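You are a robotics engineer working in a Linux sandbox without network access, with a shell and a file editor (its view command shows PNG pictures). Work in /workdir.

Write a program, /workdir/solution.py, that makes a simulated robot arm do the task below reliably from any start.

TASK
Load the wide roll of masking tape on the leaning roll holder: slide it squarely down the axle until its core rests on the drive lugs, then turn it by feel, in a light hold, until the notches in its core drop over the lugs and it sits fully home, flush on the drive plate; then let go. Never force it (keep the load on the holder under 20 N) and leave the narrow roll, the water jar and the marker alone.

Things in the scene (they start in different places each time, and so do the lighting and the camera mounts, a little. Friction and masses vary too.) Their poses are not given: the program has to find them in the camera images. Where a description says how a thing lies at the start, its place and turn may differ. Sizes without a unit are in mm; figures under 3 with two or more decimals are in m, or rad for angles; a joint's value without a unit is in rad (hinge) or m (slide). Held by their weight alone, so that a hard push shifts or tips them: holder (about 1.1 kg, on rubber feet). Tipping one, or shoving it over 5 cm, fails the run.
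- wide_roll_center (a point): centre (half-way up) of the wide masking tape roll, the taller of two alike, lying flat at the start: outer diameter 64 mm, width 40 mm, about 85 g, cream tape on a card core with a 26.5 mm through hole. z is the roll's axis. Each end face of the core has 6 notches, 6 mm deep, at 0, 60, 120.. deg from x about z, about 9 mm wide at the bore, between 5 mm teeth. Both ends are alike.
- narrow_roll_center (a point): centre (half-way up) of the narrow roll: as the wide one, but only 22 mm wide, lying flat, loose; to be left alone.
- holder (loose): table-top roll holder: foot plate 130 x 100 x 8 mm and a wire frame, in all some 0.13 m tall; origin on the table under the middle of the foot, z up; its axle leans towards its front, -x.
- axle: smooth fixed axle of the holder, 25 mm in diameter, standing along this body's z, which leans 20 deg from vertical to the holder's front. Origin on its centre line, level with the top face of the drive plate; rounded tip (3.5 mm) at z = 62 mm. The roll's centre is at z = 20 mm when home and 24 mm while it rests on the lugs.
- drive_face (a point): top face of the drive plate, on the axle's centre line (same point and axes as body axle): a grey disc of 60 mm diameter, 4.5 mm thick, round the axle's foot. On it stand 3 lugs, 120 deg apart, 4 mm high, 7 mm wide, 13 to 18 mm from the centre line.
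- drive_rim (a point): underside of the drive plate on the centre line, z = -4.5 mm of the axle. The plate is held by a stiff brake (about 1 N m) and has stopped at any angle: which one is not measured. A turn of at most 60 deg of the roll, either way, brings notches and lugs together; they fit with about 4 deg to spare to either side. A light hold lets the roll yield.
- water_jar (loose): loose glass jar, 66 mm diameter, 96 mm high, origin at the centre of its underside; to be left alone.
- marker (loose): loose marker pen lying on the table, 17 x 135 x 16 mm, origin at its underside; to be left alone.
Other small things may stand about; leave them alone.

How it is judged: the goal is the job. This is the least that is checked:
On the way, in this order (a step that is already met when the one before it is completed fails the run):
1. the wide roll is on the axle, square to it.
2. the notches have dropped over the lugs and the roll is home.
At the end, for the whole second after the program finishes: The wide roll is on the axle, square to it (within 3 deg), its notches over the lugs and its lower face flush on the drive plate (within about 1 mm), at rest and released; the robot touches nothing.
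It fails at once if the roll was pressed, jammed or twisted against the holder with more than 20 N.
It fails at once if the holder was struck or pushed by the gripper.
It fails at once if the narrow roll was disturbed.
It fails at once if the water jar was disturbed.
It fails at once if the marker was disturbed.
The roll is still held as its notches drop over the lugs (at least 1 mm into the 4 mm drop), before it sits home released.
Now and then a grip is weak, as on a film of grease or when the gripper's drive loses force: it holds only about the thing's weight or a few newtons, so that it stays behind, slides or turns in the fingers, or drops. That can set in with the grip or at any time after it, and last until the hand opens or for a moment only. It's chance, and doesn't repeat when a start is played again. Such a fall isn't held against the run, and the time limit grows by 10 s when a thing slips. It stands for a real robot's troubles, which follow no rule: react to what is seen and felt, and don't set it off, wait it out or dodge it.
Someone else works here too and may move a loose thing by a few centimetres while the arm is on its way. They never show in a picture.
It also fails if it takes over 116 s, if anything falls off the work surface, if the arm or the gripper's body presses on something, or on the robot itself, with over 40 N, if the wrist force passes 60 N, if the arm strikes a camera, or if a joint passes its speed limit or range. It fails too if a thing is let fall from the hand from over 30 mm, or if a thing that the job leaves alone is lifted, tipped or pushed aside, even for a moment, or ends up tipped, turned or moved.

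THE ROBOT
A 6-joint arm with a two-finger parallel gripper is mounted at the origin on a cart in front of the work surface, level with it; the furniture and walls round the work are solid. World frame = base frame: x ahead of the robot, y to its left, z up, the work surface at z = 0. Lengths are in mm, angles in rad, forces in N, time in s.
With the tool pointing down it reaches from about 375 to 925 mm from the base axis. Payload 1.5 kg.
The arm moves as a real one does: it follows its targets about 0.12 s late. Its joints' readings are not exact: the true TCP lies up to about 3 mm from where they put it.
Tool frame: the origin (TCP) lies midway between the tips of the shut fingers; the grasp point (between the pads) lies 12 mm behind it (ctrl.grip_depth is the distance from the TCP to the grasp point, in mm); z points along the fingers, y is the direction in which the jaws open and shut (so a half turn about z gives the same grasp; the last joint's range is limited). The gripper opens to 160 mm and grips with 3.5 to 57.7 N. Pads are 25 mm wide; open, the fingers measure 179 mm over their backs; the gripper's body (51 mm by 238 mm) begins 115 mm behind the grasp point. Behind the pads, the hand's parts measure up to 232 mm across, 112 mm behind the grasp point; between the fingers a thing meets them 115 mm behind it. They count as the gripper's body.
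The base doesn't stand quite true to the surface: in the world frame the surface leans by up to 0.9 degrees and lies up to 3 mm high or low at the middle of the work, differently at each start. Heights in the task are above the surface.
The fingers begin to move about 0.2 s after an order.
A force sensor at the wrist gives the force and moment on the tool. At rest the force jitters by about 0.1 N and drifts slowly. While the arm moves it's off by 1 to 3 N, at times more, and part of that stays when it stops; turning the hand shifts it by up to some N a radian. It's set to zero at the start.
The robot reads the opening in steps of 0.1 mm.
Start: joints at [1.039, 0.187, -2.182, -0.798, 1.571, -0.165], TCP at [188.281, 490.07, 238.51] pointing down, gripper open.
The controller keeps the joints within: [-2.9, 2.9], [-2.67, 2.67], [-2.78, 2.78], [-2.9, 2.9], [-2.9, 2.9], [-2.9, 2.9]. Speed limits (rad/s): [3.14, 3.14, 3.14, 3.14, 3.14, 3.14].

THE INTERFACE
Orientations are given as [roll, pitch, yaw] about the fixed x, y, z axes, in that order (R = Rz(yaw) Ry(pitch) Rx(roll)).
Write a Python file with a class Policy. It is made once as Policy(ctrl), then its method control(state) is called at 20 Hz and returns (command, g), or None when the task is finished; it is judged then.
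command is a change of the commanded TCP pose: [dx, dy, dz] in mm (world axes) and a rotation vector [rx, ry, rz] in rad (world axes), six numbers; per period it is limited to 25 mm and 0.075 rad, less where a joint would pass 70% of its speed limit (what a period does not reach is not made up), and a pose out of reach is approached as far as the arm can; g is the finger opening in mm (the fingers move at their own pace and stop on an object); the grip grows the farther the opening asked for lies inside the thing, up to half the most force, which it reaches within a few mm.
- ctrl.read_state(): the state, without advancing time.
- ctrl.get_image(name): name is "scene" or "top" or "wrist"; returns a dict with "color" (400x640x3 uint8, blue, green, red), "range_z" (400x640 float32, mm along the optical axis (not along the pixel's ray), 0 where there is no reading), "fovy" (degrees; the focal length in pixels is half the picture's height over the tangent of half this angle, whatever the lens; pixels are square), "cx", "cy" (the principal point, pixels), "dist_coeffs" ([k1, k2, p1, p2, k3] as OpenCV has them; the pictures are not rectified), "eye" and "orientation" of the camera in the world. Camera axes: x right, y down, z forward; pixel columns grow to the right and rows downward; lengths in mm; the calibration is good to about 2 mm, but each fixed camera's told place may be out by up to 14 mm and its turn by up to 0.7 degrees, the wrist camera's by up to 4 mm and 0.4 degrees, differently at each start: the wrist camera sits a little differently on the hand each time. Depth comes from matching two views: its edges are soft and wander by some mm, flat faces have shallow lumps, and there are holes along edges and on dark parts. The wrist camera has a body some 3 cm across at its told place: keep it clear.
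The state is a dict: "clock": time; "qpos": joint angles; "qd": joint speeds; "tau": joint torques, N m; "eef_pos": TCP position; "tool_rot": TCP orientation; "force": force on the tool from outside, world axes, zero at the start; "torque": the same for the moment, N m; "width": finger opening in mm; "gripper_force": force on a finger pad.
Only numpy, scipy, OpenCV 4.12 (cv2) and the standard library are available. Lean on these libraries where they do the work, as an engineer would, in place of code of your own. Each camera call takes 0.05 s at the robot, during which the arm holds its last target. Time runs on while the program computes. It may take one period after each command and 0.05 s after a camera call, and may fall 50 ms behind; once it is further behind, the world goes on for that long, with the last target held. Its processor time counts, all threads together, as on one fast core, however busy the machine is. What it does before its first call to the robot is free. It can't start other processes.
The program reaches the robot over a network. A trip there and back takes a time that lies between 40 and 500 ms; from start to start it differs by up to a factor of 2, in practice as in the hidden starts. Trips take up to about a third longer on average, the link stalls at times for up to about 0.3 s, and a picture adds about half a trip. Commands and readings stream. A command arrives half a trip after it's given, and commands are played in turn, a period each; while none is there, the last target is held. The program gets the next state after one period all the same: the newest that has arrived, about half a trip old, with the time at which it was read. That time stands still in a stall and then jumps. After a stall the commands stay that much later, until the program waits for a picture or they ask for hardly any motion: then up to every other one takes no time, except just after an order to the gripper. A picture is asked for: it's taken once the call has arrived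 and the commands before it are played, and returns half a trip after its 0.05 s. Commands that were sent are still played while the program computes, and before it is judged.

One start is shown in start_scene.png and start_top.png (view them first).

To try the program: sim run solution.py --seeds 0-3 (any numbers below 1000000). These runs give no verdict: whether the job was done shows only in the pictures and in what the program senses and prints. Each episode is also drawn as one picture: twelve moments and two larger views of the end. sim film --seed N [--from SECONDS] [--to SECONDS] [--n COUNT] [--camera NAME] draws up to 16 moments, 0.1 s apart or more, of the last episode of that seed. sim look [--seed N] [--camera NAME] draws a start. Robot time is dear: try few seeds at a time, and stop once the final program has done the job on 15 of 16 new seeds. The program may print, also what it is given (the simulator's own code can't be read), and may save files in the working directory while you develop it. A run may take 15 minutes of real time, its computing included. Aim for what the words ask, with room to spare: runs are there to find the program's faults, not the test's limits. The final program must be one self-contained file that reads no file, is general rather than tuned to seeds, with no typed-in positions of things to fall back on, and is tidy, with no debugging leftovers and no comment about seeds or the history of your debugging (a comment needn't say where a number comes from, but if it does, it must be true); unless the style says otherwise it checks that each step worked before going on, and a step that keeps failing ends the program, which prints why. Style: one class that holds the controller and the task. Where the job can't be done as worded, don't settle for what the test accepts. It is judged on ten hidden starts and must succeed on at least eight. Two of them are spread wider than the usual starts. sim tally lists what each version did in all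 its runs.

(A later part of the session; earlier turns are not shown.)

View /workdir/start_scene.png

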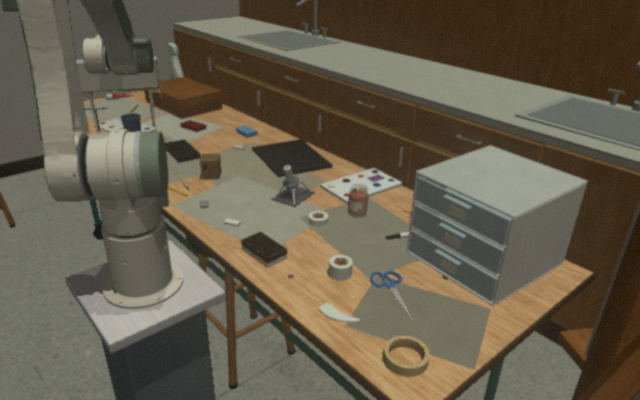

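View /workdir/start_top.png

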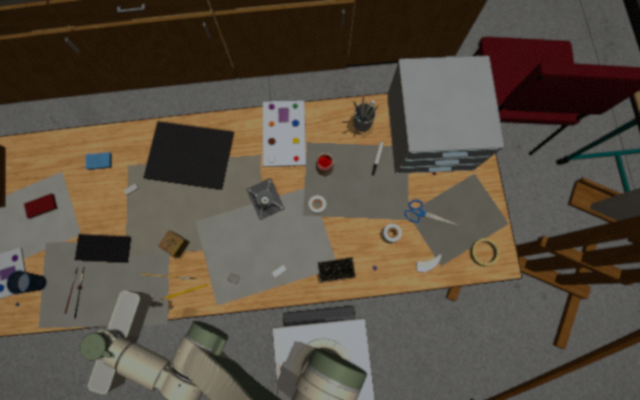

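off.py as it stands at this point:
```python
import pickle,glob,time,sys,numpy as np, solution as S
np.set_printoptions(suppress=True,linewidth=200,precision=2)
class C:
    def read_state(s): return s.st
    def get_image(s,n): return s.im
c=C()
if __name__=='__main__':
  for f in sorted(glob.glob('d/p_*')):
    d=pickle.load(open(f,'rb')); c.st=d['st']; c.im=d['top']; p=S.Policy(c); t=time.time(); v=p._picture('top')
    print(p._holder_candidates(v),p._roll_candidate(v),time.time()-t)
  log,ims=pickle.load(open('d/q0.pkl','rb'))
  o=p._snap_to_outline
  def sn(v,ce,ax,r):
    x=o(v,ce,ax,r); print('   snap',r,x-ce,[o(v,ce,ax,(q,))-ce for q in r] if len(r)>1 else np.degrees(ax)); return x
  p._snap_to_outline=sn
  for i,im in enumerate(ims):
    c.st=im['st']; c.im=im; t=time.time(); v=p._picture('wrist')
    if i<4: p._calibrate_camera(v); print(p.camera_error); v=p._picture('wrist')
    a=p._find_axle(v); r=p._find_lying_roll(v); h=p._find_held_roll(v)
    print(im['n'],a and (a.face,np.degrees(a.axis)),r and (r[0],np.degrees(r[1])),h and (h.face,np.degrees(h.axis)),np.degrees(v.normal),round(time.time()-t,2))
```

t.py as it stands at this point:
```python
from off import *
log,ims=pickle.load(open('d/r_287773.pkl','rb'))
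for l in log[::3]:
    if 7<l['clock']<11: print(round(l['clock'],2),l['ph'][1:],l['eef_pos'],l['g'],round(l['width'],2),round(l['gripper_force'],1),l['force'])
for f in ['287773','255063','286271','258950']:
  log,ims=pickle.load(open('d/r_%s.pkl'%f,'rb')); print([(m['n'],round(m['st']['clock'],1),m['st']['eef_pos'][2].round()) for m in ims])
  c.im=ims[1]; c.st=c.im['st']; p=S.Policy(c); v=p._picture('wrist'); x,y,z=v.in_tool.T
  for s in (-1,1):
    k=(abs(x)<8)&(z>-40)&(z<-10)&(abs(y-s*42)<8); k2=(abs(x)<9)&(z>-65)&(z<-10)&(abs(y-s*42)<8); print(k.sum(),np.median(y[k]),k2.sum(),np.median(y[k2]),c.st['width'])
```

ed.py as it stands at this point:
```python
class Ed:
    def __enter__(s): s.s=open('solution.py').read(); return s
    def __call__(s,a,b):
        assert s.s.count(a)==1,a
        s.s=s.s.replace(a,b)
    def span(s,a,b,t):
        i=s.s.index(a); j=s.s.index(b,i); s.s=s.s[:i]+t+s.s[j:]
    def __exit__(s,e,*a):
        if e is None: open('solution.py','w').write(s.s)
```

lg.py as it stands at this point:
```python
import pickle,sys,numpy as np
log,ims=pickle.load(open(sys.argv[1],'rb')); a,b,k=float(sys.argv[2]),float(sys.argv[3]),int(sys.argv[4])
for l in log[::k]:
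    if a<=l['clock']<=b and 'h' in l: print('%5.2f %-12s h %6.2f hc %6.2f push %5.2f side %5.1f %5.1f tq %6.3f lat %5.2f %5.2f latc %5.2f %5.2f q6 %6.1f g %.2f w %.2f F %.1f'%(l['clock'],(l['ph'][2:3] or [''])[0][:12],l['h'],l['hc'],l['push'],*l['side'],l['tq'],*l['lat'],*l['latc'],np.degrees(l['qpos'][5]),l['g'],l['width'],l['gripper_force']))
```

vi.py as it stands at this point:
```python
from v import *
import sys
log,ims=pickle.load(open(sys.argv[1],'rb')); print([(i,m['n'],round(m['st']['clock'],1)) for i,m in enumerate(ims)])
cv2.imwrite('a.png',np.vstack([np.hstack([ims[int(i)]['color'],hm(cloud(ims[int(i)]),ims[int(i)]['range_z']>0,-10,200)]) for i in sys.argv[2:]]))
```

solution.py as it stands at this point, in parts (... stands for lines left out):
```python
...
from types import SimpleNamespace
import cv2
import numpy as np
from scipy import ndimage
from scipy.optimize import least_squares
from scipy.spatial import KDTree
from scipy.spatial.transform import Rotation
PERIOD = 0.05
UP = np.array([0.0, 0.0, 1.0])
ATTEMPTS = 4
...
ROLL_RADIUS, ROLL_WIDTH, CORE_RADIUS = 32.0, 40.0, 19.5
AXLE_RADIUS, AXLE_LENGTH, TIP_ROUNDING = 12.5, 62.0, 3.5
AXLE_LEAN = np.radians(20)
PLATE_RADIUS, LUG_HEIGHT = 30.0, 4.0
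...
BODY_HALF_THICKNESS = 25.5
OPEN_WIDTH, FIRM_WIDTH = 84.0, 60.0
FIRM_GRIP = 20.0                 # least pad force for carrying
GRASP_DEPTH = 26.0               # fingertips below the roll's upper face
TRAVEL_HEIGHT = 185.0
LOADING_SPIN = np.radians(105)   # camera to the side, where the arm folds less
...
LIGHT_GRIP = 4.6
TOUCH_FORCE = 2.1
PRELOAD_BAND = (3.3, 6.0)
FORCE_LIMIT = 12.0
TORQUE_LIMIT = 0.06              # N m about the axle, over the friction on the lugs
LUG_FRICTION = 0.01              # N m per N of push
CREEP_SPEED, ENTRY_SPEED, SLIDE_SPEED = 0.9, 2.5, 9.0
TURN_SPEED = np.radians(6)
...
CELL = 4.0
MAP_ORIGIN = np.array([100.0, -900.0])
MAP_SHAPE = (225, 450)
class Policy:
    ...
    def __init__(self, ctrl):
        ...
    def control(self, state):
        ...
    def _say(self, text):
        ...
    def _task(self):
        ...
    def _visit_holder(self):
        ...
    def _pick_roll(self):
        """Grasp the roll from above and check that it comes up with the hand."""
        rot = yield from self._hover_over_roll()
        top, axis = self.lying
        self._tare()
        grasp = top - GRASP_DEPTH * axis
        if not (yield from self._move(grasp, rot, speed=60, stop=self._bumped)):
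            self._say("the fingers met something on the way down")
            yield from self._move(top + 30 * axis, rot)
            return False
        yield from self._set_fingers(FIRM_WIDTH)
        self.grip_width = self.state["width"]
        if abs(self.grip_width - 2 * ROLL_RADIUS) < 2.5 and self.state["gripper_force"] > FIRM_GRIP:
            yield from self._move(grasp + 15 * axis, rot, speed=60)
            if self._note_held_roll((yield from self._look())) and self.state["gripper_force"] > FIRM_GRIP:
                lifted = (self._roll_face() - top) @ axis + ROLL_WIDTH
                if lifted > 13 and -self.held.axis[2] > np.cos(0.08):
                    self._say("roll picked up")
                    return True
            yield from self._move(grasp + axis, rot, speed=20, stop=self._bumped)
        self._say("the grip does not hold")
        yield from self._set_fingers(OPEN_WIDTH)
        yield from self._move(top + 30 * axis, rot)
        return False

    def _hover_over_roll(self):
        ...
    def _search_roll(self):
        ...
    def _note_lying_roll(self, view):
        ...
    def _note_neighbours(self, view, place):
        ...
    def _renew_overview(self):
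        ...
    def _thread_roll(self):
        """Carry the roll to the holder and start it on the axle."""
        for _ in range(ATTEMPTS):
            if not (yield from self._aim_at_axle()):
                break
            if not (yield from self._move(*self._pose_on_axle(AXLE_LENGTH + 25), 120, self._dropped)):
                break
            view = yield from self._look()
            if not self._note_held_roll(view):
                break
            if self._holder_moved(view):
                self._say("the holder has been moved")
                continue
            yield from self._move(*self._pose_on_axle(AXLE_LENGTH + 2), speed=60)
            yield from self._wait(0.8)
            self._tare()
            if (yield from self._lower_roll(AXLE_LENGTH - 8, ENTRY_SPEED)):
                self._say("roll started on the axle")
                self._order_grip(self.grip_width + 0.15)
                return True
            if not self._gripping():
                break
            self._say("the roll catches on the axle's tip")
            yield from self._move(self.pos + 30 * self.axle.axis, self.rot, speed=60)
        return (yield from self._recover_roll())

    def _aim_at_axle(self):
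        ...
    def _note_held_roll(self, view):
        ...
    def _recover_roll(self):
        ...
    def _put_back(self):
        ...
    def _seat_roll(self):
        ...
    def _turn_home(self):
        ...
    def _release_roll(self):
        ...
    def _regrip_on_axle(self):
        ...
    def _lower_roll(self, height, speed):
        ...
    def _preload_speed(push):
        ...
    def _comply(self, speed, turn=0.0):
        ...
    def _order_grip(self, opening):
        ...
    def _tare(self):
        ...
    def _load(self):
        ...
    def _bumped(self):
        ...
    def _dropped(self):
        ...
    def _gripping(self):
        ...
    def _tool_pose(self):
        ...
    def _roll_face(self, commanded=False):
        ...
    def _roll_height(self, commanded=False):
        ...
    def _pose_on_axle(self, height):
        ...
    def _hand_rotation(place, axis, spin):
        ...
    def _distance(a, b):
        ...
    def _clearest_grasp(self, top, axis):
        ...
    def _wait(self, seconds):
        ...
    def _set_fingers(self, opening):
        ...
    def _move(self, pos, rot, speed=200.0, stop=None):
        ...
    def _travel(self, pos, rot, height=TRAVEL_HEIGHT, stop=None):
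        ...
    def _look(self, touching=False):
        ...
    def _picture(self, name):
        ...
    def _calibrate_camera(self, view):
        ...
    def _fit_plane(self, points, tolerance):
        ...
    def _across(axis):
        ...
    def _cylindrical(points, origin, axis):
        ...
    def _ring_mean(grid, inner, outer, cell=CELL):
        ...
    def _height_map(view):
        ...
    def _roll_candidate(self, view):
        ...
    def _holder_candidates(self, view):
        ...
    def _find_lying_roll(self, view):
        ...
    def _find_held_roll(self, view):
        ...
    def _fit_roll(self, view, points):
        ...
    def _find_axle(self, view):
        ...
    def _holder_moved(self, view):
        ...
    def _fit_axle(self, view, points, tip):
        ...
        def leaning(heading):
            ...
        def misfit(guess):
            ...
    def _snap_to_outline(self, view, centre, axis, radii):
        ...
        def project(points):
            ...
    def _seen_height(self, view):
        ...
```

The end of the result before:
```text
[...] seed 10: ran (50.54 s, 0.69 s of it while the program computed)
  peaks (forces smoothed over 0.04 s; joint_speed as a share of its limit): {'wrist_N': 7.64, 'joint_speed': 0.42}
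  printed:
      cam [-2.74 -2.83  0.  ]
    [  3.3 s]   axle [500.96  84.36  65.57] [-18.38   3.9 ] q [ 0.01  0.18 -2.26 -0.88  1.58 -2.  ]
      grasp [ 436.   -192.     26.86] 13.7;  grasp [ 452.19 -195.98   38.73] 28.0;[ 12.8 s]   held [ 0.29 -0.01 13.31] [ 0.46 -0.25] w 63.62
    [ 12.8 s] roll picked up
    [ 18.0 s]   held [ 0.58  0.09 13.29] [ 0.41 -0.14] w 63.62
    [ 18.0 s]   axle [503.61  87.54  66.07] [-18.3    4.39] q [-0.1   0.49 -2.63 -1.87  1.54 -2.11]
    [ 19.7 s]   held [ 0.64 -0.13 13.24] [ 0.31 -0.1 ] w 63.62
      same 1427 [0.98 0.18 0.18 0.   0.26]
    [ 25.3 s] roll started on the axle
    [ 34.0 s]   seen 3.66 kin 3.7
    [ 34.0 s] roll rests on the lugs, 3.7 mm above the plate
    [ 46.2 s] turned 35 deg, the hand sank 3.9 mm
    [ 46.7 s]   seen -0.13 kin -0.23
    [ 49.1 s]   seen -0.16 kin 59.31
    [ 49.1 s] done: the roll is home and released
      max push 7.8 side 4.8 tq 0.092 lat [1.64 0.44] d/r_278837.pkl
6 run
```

```bash
cd /workdir; cat > t.py <<'E'
from off import *
log,ims=pickle.load(open('d/r_256833.pkl','rb'))
for l in log[::4]:
    if 10.5<l['clock']<14.5: print(round(l['clock'],2),l['ph'][1:],l['eef_pos'],l['g'],round(l['width'],2),round(l['gripper_force'],1),l['force'])
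for f in sorted(glob.glob('d/r_*')):
  log,ims=pickle.load(open(f,'rb')); q=np.array([l['qpos'] for l in log]); i=q[:,2].argmin(); print(f,q.min(0),q.max(0),log[i]['eef_pos'],np.hypot(*log[i]['eef_pos'][:2]).round(),log[i]['ph'][1:], round(log[-1]['push'],1),log[-1]['side'])
E
python3 t.py
```

```bash
cd /workdir; sim film --seed 10 --from 18 --to 50 --n 4 --camera scene
```

```text
10.62 ['_pick_roll', '_set_fingers'] [531.31 -67.84  12.97] 60.0 83.96 0.0 [-0.27  1.26  0.07]
10.82 ['_pick_roll', '_set_fingers'] [531.45 -67.81  13.04] 60.0 63.96 29.1 [-0.12  1.23 -0.3 ]
11.02 ['_pick_roll', '_set_fingers'] [531.45 -67.81  13.04] 60.0 63.73 28.8 [-0.09  1.33  0.06]
11.02 ['_pick_roll', '_set_fingers'] [531.45 -67.81  13.04] 60.0 63.73 28.8 [-0.09  1.33  0.06]
11.37 ['_pick_roll', '_move'] [531.45 -67.81  13.04] 60.0 63.73 28.8 [-0.05  1.22 -0.12]
11.59 ['_pick_roll', '_move'] [531.45 -67.81  13.03] 60.0 63.73 28.9 [-0.94  1.3   1.63]
11.82 ['_pick_roll', '_look', '_wait'] [530.58 -67.61  14.55] 60.0 63.84 9.0 [-0.58  0.99 -1.61]
11.99 ['_pick_roll', '_look', '_wait'] [531.49 -67.85  22.39] 60.0 63.62 28.8 [-0.33  1.48 -1.19]
12.69 ['_pick_roll', '_move'] [531.34 -67.65  27.93] 60.0 63.62 28.8 [-0.19  1.16 -0.96]
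12.88 ['_pick_roll', '_move'] [531.35 -67.66  27.94] 60.0 63.62 28.8 [-0.23  1.17 -1.08]
13.08 ['_pick_roll', '_move'] [531.02 -67.56  27.28] 60.0 63.62 28.8 [-0.43  1.01 -1.21]
13.28 ['_pick_roll', '_move'] [530.63 -67.45  24.56] 60.0 63.62 28.8 [-0.47  1.7  -1.19]
13.48 ['_pick_roll', '_move'] [531.27 -67.65  20.85] 60.0 63.62 28.8 [-0.64  0.88 -0.93]
13.66 ['_pick_roll', '_set_fingers'] [531.45 -67.64  17.19] 84.0 63.62 28.9 [-2.48  1.94  4.47]
13.87 ['_pick_roll', '_set_fingers'] [534.17 -68.19  17.13] 84.0 63.62 28.9 [-6.13  2.7  17.9 ]
14.07 ['_pick_roll', '_set_fingers'] [534.07 -68.41  16.54] 84.0 65.09 0.0 [-0.41  0.76 -0.06]
14.28 ['_pick_roll', '_set_fingers'] [532.13 -68.02  14.48] 84.0 83.39 0.0 [-0.79  1.18 -0.8 ]
14.48 ['_pick_roll', '_set_fingers'] [532.13 -67.92  14.41] 84.0 83.96 0.0 [-0.22  1.24 -0.41]
d/r_250793.pkl [-0.39  0.19 -2.63 -2.2   1.39 -2.05] [ 1.04  0.93 -2.12 -0.79  1.58 -0.17] [421.47 238.5  159.71] 484.0 ['_thread_roll', '_move'] 1.0 [ 0.31 -0.08]
d/r_255063.pkl [-0.55  0.19 -2.5  -2.09  1.56 -2.11] [ 1.04  0.93 -2.06 -0.79  1.62  0.11] [529.42 143.42 158.87] 549.0 ['_thread_roll', '_move'] 0.7 [0.11 0.16]
d/r_256833.pkl [-0.34  0.19 -2.45 -2.    1.49 -2.09] [ 1.04  0.9  -2.03 -0.79  1.59 -0.17] [490.46 269.67 160.76] 560.0 ['_thread_roll', '_move'] 0.6 [-0.13 -0.28]
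d/r_258670.pkl [-0.44  0.19 -2.35 -1.87  1.39 -2.03] [ 1.04  0.87 -1.98 -0.78  1.58 -0.17] [528.37 246.17 165.07] 583.0 ['_thread_roll', '_move'] 0.9 [ 0.29 -0.03]
d/r_258950.pkl [-0.55  0.19 -2.53 -2.05  1.38 -2.03] [ 1.04  0.88 -2.15 -0.79  1.58 -0.17] [474.18 197.16 161.17] 514.0 ['_thread_roll', '_move'] 1.2 [0.54 0.28]
d/r_268063.pkl [-0.5   0.19 -2.4  -1.92  1.41 -2.18] [ 1.04  0.88 -1.99 -0.79  1.58 -0.17] [468.69 311.89 159.89] 563.0 ['_thread_roll', '_move'] 0.5 [ 0.6  -0.03]
d/r_270608.pkl [-0.09  0.19 -2.49 -1.97  1.45 -2.06] [ 1.04  0.86 -2.09 -0.79  1.58 -0.17] [462.17  46.52  89.09] 465.0 ['_pick_roll', '_hover_over_roll', '_look', '_wait'] 0.8 [0.15 0.26]
d/r_278837.pkl [-0.6   0.18 -2.67 -2.26  1.45 -2.11] [ 1.04  0.95 -2.19 -0.79  1.58  0.26] [471.83  94.55 161.07] 481.0 ['_thread_roll', '_move'] 0.9 [0.3 0.3]
d/r_280117.pkl [-0.31  0.19 -2.23 -1.71  1.37 -1.99] [ 1.04  0.88 -1.89 -0.75  1.59 -0.17] [564.38 236.45 164.47] 612.0 ['_thread_roll', '_move'] 1.1 [0.53 0.12]
d/r_286271.pkl [-0.22  0.19 -2.66 -2.26  1.57 -2.18] [ 1.04  0.95 -2.19 -0.79  1.69 -0.17] [466.83 158.62 159.41] 493.0 ['_thread_roll', '_move'] 0.3 [0.16 0.05]
d/r_287773.pkl [-0.6   0.19 -2.47 -2.01  1.55 -2.1 ] [ 1.04  0.89 -2.06 -0.79  1.62  0.43] [477.09 279.93 160.85] 553.0 ['_thread_roll', '_move'] 0.8 [ 0.25 -0.78]
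```

```text
picture: /workdir/pics/part_0_10.png
```

View /workdir/pics/part_0_10.png

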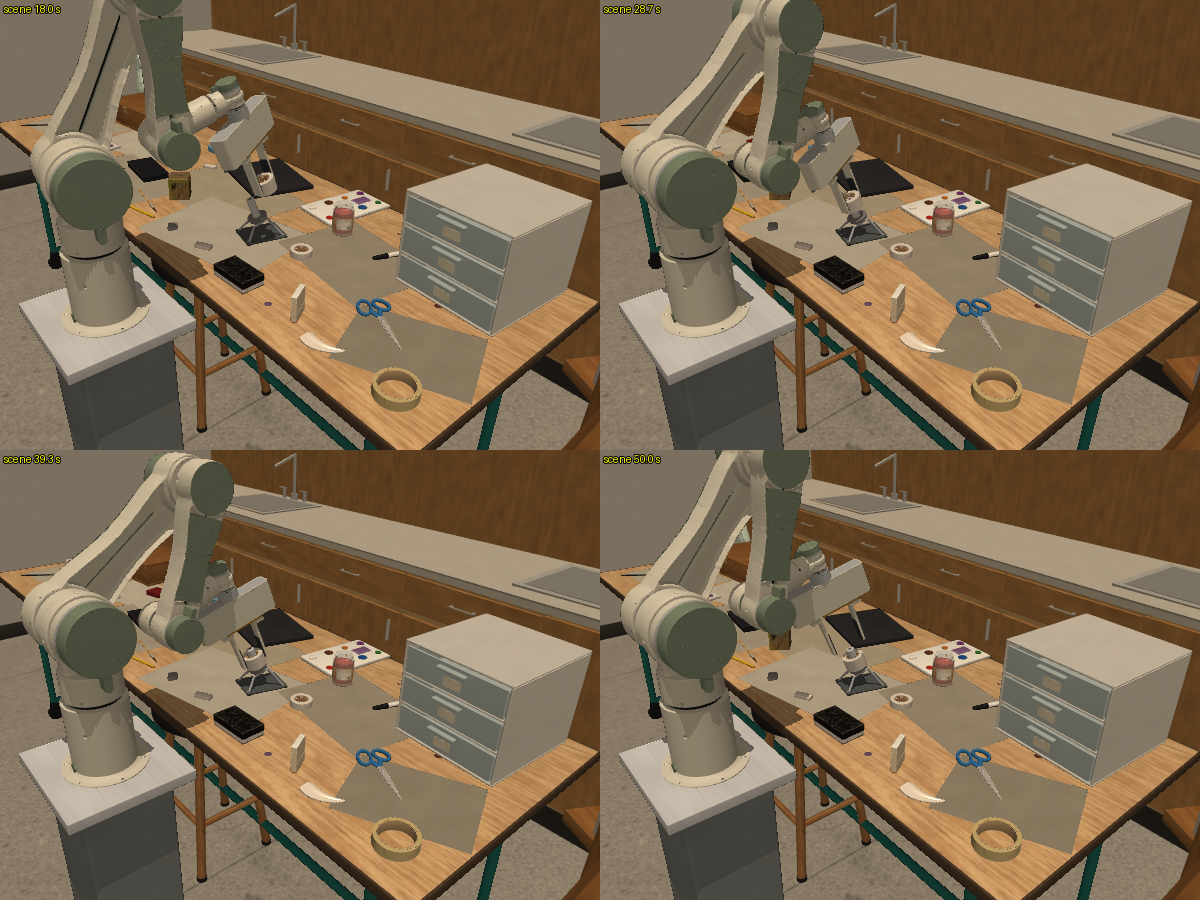

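```bash
cd /workdir; python3 - <<'E'
from ed import Ed
with Ed() as rep:
  rep.span('''            if self._note_held_roll((yield from self._look())) and''','''        self._say("the grip does not hold")''','''            if self._note_held_roll((yield from self._look())):
                tilt = np.linalg.norm(self.held.axis[:2])
                lifted = (self._roll_face() - top) @ axis + ROLL_WIDTH - ROLL_RADIUS * tilt
                if lifted > 12.5 and tilt < 0.08 and self.state["gripper_force"] > FIRM_GRIP:
                    self._say("roll picked up")
                    return True
                yield from self._move(self.pos - max(lifted - 1, 0) * axis, rot, speed=30)
''')
  rep('''            if not (yield from self._move(*self._pose_on_axle(AXLE_LENGTH + 25), 120, self._dropped)):
                break
            view = yield from self._look()
            if not self._note_held_roll(view):
                break
''','''            pos, rot = self._pose_on_axle(AXLE_LENGTH + 25)
            if not (yield from self._move(pos, rot, speed=120, stop=self._dropped)):
                break
            view = yield from self._look()
            if not self._note_held_roll(view):
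                break
            if np.linalg.norm(self.pos - pos) > 10:
                yield from self._put_back()
                raise RuntimeError("the axle is out of the arm's reach")
''')
E
cat > fault.py <<'E'

_Dev=Policy
class Policy(_Dev):
    n=0
    def control(s,st):
        r=super().control(st)
        if r is None: return r
        l=s.log[-1]
        if s.n==0 and (COND): s.n=1; s._say('  INJECT')
        if 0<s.n<DUR:
            s.n+=1
            if s.opening>80: s.n=10**6
            return r[0],max(r[1],s.grip_width+EXTRA)
        return r
E
f(){ cat solution.py devtail.py > devf.py; sed "s/COND/$2/;s/DUR/$3/;s/EXTRA/$4/" fault.py >> devf.py; sim run devf.py --seeds $1; }
f 11 "'_seat_roll' in l['ph'] and l['h']<25" 1000 1.5
f 12-13 "'_aim_at_axle' in l['ph'] and s._distance(s.pos,s.lying[0])>30" 10 1.5
```

```text
seed 11: ran (55.13 s, 0.72 s of it while the program computed)
  peaks (forces smoothed over 0.04 s; joint_speed as a share of its limit): {'wrist_N': 6.91, 'joint_speed': 0.51}
  printed:
      cam [-3.36  0.89  0.  ]
    [  2.9 s]   axle [452.38 167.11  60.54] [-19.23   5.9 ] q [ 0.2   0.1  -2.38 -0.9   1.58 -2.02]
      grasp [564.   -92.    27.88] 1.8;  grasp [571.24 -88.37  35.95] 28.0;[ 11.3 s]   held [-0.02  0.18 13.66] [ 0.49 -0.2 ] w 63.73
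    [ 11.3 s] roll picked up
    [ 14.8 s]   held [-0.42  0.98 13.4 ] [ 0.73 -0.44] w 63.73
    [ 14.8 s]   axle [450.59 168.21  61.06] [-19.14   6.19] q [ 0.17  0.49 -2.69 -1.92  1.42 -2.04]
    [ 16.5 s]   held [-0.24  0.44 13.54] [ 0.64 -0.28] w 63.73
      same 1512 [0.98 0.11 0.1  0.02 0.26]
    [ 22.0 s] roll started on the axle
    [ 26.7 s]   INJECT
    [ 27.9 s]   seen 3.89 kin 15.13
    [ 27.9 s] roll rests on the lugs, 3.9 mm above the plate
    [ 31.0 s] turned 0 deg, the hand sank 1.2 mm
    [ 31.5 s]   seen 3.93 kin 13.67
    [ 31.5 s] taking a new hold of the roll on the axle
    [ 33.1 s]   seen 3.92 kin 13.67
    [ 40.0 s]   seen 3.71 kin 3.5
    [ 40.0 s] roll rests on the lugs, 3.7 mm above the plate
    [ 50.7 s] turned 34 deg, the hand sank 3.9 mm
    [ 51.2 s]   seen -0.08 kin -0.52
    [ 53.6 s]   seen -0.02 kin 59.12
    [ 53.6 s] done: the roll is home and released
      max push 6.6 side 4.8 tq 0.083 lat [-0.95 -1.21] d/r_238417.pkl
seed 11 drawn, picture: /workdir/pics/film_18_11.png
1 run
seed 12: ran (39.26 s, 0.64 s of it while the program computed)
  peaks (forces smoothed over 0.04 s; joint_speed as a share of its limit): {'wrist_N': 6.2, 'joint_speed': 0.5}
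  printed:
      cam [ 0.65 -0.78  0.  ]
    [  3.1 s]   axle [456.59 161.58  66.71] [-19.66   3.89] q [ 0.18  0.15 -2.33 -0.91  1.58 -2.01]
      grasp [ 624.   -248.     44.32] 0.0;  grasp [ 637.63 -246.89   44.76] 5.3;[ 13.7 s]   held [ 0.36 -0.26 13.6 ] [0.2  0.22] w 64.07
    [ 13.7 s] roll picked up
    [ 15.3 s]   INJECT
    [ 16.4 s] the roll has fallen from the hand
    [ 18.2 s]   seen None kin 124.69
      grasp [316.   -28.    38.44] 0.0;  grasp [324.   -92.    39.18] 3.3;  grasp [320.   -44.    39.02] 0.0;[ 37.7 s] giving up: the wide roll is not to be seen lying flat within reach
    d/r_236074.pkl
seed 13: ran (57.57 s, 1.0 s of it while the program computed)
  peaks (forces smoothed over 0.04 s; joint_speed as a share of its limit): {'wrist_N': 7.02, 'joint_speed': 0.48}; upsets: ['wide_roll was moved 32 mm at 4.3 s']
  printed:
      cam [-0.96  1.66  0.  ]
    [  2.9 s]   axle [514.62 252.55  68.4 ] [-18.76   2.77] q [ 0.31  0.34 -2.05 -0.82  1.58 -1.98]
      grasp [ 564.   -108.     45.58] 25.0;  grasp [ 557.05 -131.09   39.99] 28.0;[ 10.5 s]   held [-0.5   0.08 13.49] [0.18 0.07] w 64.07
    [ 10.5 s] roll picked up
    [ 11.9 s]   INJECT
    [ 12.9 s] the roll has fallen from the hand
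    [ 14.6 s]   seen None kin 169.35
      grasp [568.  -56.   46.3] 16.1;  grasp [557.37 -58.52  40.48] 28.0;[ 25.4 s]   held [-0.29 -0.03 13.05] [-0.2  -0.03] w 63.62
    [ 25.4 s] roll picked up
    [ 28.4 s]   held [-0.5   0.47 13.04] [-0.28 -0.06] w 63.62
    [ 28.4 s]   axle [512.15 252.12  68.61] [-18.78   2.58] q [ 0.29  0.49 -2.4  -1.63  1.43 -2.02]
    [ 30.2 s]   held [-0.53  0.3  12.96] [-0.08 -0.08] w 63.62
      same 1503 [0.98 0.13 0.1  0.09 0.3 ]
    [ 35.8 s] roll started on the axle
    [ 45.5 s]   seen 3.68 kin 3.4
    [ 45.5 s] roll rests on the lugs, 3.7 mm above the plate
    [ 53.2 s] turned 16 deg, the hand sank 3.8 mm
    [ 53.6 s]   seen -0.09 kin -0.48
    [ 56.1 s]   seen -0.09 kin 59.21
    [ 56.1 s] done: the roll is home and released
      max push 7.5 side 4.6 tq 0.073 lat [1.14 0.23] d/r_286873.pkl
seed 12 drawn, picture: /workdir/pics/film_20_12.png
seed 13 drawn, picture: /workdir/pics/film_20_13.png
2 run
```

View /workdir/pics/film_20_12.png

```bash
cd /workdir; python3 lg.py d/r_238417.pkl 26.5 40 8; python3 t.py | grep -E "238417|236074"; python3 vi.py d/r_236074.pkl 0 2 3 6
```

View /workdir/a.png

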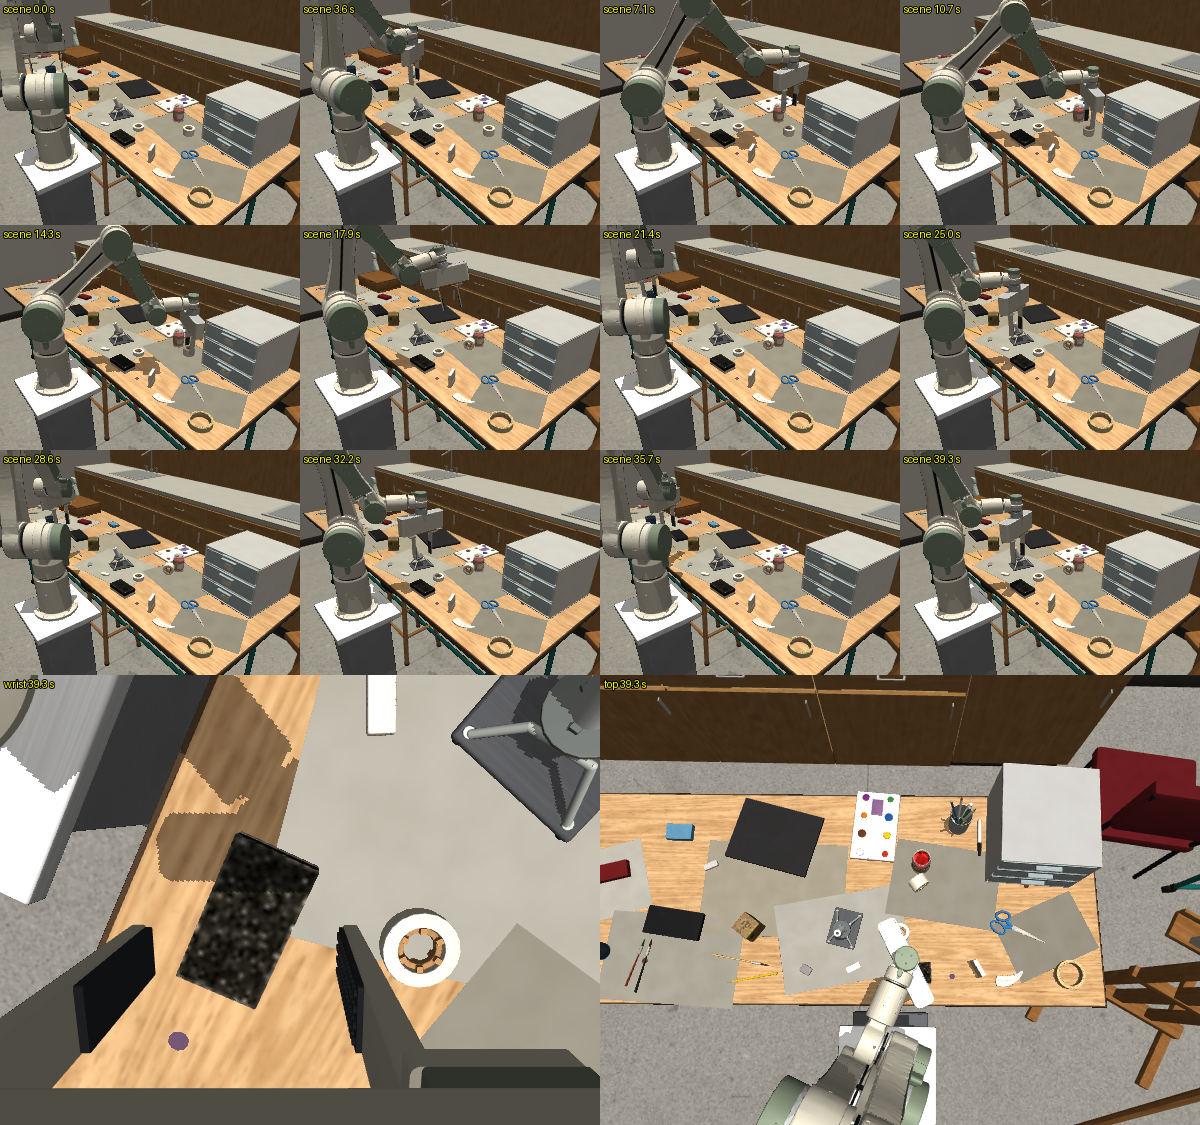

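```text
26.58 _lower_roll  h  26.06 hc  22.03 push  0.25 side  -0.3   0.1 tq -0.009 lat -0.49  0.15 latc -0.31  0.07 q6 -109.6 g 64.16 w 64.30 F 4.8
26.98 _lower_roll  h  22.46 hc  18.43 push  0.12 side  -0.2   0.1 tq  0.001 lat -0.49  0.15 latc -0.31  0.07 q6 -109.7 g 64.16 w 64.30 F 4.8
27.40 _look        h  18.83 hc  15.28 push  1.03 side  -0.1   0.1 tq -0.015 lat -0.35  0.12 latc -0.31  0.05 q6 -109.8 g 63.97 w 65.20 F 0.1
28.09 _turn_home   h  15.16 hc  15.15 push  1.38 side  -0.3  -0.3 tq -0.017 lat -0.50  0.15 latc -0.31  0.05 q6 -109.9 g 63.97 w 65.20 F 0.2
28.57 _turn_home   h  15.16 hc  15.01 push  1.59 side  -0.6  -0.3 tq -0.007 lat -0.48  0.15 latc -0.32  0.05 q6 -109.9 g 63.77 w 65.20 F 0.2
28.96 _turn_home   h  14.93 hc  14.87 push  1.49 side  -0.6  -0.4 tq -0.021 lat -0.50  0.11 latc -0.33  0.04 q6 -109.9 g 63.77 w 65.20 F 0.2
29.37 _turn_home   h  14.80 hc  14.74 push  1.61 side  -0.6  -0.3 tq -0.008 lat -0.50  0.10 latc -0.33  0.04 q6 -109.9 g 63.57 w 65.20 F 0.2
29.73 _turn_home   h  14.67 hc  14.62 push  1.70 side  -0.2  -0.4 tq -0.001 lat -0.51  0.12 latc -0.34  0.04 q6 -109.9 g 63.57 w 65.20 F 0.1
30.14 _turn_home   h  14.53 hc  14.46 push  1.45 side  -0.5  -0.4 tq -0.027 lat -0.53  0.12 latc -0.34  0.03 q6 -109.9 g 63.53 w 65.20 F 0.1
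30.57 _turn_home   h  14.36 hc  14.10 push  1.68 side  -0.2  -0.3 tq -0.005 lat -0.53  0.13 latc -0.34  0.03 q6 -109.9 g 63.53 w 65.20 F 0.1
30.96 _turn_home   h  13.99 hc  13.74 push  1.40 side  -0.1  -0.1 tq -0.012 lat -0.54  0.11 latc -0.34  0.03 q6 -109.9 g 63.53 w 65.20 F 0.1
31.73 _set_fingers h  13.67 hc  13.74 push  1.46 side  -0.1  -0.2 tq -0.015 lat -0.53  0.10 latc -0.34  0.03 q6 -109.9 g 84.00 w 65.20 F 0.1
32.12 _set_fingers h  13.67 hc  13.74 push  1.42 side   0.0  -0.2 tq  0.000 lat -0.51  0.13 latc -0.34  0.03 q6 -109.9 g 84.00 w 83.62 F 0.0
32.53 _look        h  13.67 hc  13.74 push  1.05 side  -0.2  -0.2 tq -0.002 lat -0.51  0.13 latc -0.34  0.03 q6 -109.9 g 84.00 w 83.96 F 0.0
33.24 _move        h  13.21 hc  13.21 push  1.08 side  -0.1  -0.3 tq -0.007 lat -1.01  0.08 latc -0.50  0.04 q6 -109.9 g 84.00 w 83.96 F 0.0
33.64 _move        h  13.11 hc   7.76 push  1.04 side   0.0  -0.1 tq -0.006 lat -0.16 -0.57 latc  0.00 -0.00 q6 -109.8 g 84.00 w 83.96 F 0.0
34.04 _set_fingers h   6.79 hc   3.92 push  1.09 side  -0.1  -0.3 tq -0.008 lat -0.24  0.46 latc  0.00 -0.00 q6 -109.9 g 69.73 w 83.96 F 0.0
34.44 _set_fingers h   3.79 hc   3.92 push  1.06 side  -0.1   0.3 tq -0.014 lat -0.18  0.04 latc  0.00 -0.00 q6 -110.0 g 69.73 w 71.30 F 0.0
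34.73 _set_fingers h   3.76 hc   3.92 push  0.91 side  -0.1   0.1 tq -0.017 lat -0.18 -0.03 latc  0.00 -0.00 q6 -110.0 g 69.73 w 69.72 F 0.0
35.18 _comply      h   3.94 hc   3.92 push  0.13 side  -0.0   0.1 tq  0.007 lat  0.01 -0.03 latc  0.00 -0.00 q6 -110.0 g 63.93 w 69.72 F 0.0
35.61 _comply      h   3.76 hc   3.92 push  0.98 side  -3.0  -1.9 tq -0.029 lat -0.48 -0.53 latc -0.17 -0.10 q6 -110.0 g 63.93 w 63.96 F 2.7
36.04 _comply      h   3.78 hc   4.30 push  0.55 side  -3.3  -2.7 tq -0.027 lat -0.47 -0.49 latc -0.49 -0.35 q6 -110.0 g 63.86 w 63.96 F 3.0
36.44 _comply      h   4.19 hc   5.30 push -2.30 side  -2.1  -2.8 tq -0.006 lat -0.31 -0.54 latc -0.81 -0.66 q6 -110.0 g 63.86 w 63.96 F 4.6
36.83 _lower_roll  h   5.36 hc   5.80 push -2.08 side  -0.7  -1.8 tq  0.003 lat -0.58 -0.46 latc -0.90 -0.86 q6 -110.0 g 63.86 w 63.96 F 4.6
37.23 _lower_roll  h   6.27 hc   4.80 push -1.28 side  -0.9  -0.9 tq -0.029 lat -0.53 -0.48 latc -0.98 -0.98 q6 -110.0 g 63.86 w 63.96 F 4.6
37.64 _lower_roll  h   4.95 hc   4.44 push -0.49 side   0.2  -0.2 tq -0.023 lat -1.35 -0.76 latc -0.99 -0.99 q6 -110.0 g 63.86 w 63.96 F 4.6
38.03 _lower_roll  h   4.35 hc   4.08 push -0.70 side  -0.5  -0.1 tq -0.007 lat -1.19 -0.90 latc -0.99 -0.99 q6 -110.1 g 63.86 w 63.96 F 4.6
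38.43 _lower_roll  h   4.06 hc   3.72 push -0.75 side  -0.6   0.0 tq -0.016 lat -1.04 -1.00 latc -1.00 -0.99 q6 -110.1 g 63.86 w 63.96 F 4.6
38.84 _lower_roll  h   3.81 hc   3.36 push  0.80 side  -1.0  -0.1 tq -0.032 lat -1.00 -1.01 latc -1.02 -0.99 q6 -110.1 g 63.86 w 63.96 F 4.6
39.24 _lower_roll  h   3.61 hc   3.26 push  5.05 side  -2.1  -0.5 tq -0.012 lat -0.92 -1.00 latc -1.14 -1.02 q6 -110.1 g 63.86 w 63.96 F 4.6
39.63 _look        h   3.54 hc   3.27 push  6.64 side  -2.1  -0.4 tq -0.015 lat -0.89 -1.01 latc -1.30 -1.04 q6 -110.1 g 63.86 w 63.96 F 4.6
d/r_236074.pkl [-0.53 -0.07 -2.78 -1.36  1.44 -2.44] [ 1.04  0.92 -1.76 -0.78  1.58 -0.04] [326.36 -28.21 175.08] 328.0 ['_pick_roll', '_hover_over_roll', '_search_roll', '_renew_overview', '_travel', '_move'] 0.3 [ 0.21 -0.39]
d/r_238417.pkl [-0.31  0.1  -2.72 -2.36  1.36 -2.33] [ 1.04  1.   -2.11 -0.79  1.58 -0.17] [416.04 178.42 154.5 ] 453.0 ['_thread_roll', '_move'] 0.1 [-0.51 -0.28]
[(0, 'top', 0.3), (1, 'wrist', 3.1), (2, 'wrist', 6.2), (3, 'wrist', 10.6), (4, 'wrist', 13.7), (5, 'wrist', 18.2), (6, 'top', 21.5), (7, 'wrist', 24.6), (8, 'top', 27.5), (9, 'wrist', 31.0), (10, 'top', 34.5), (11, 'wrist', 37.7)]
```

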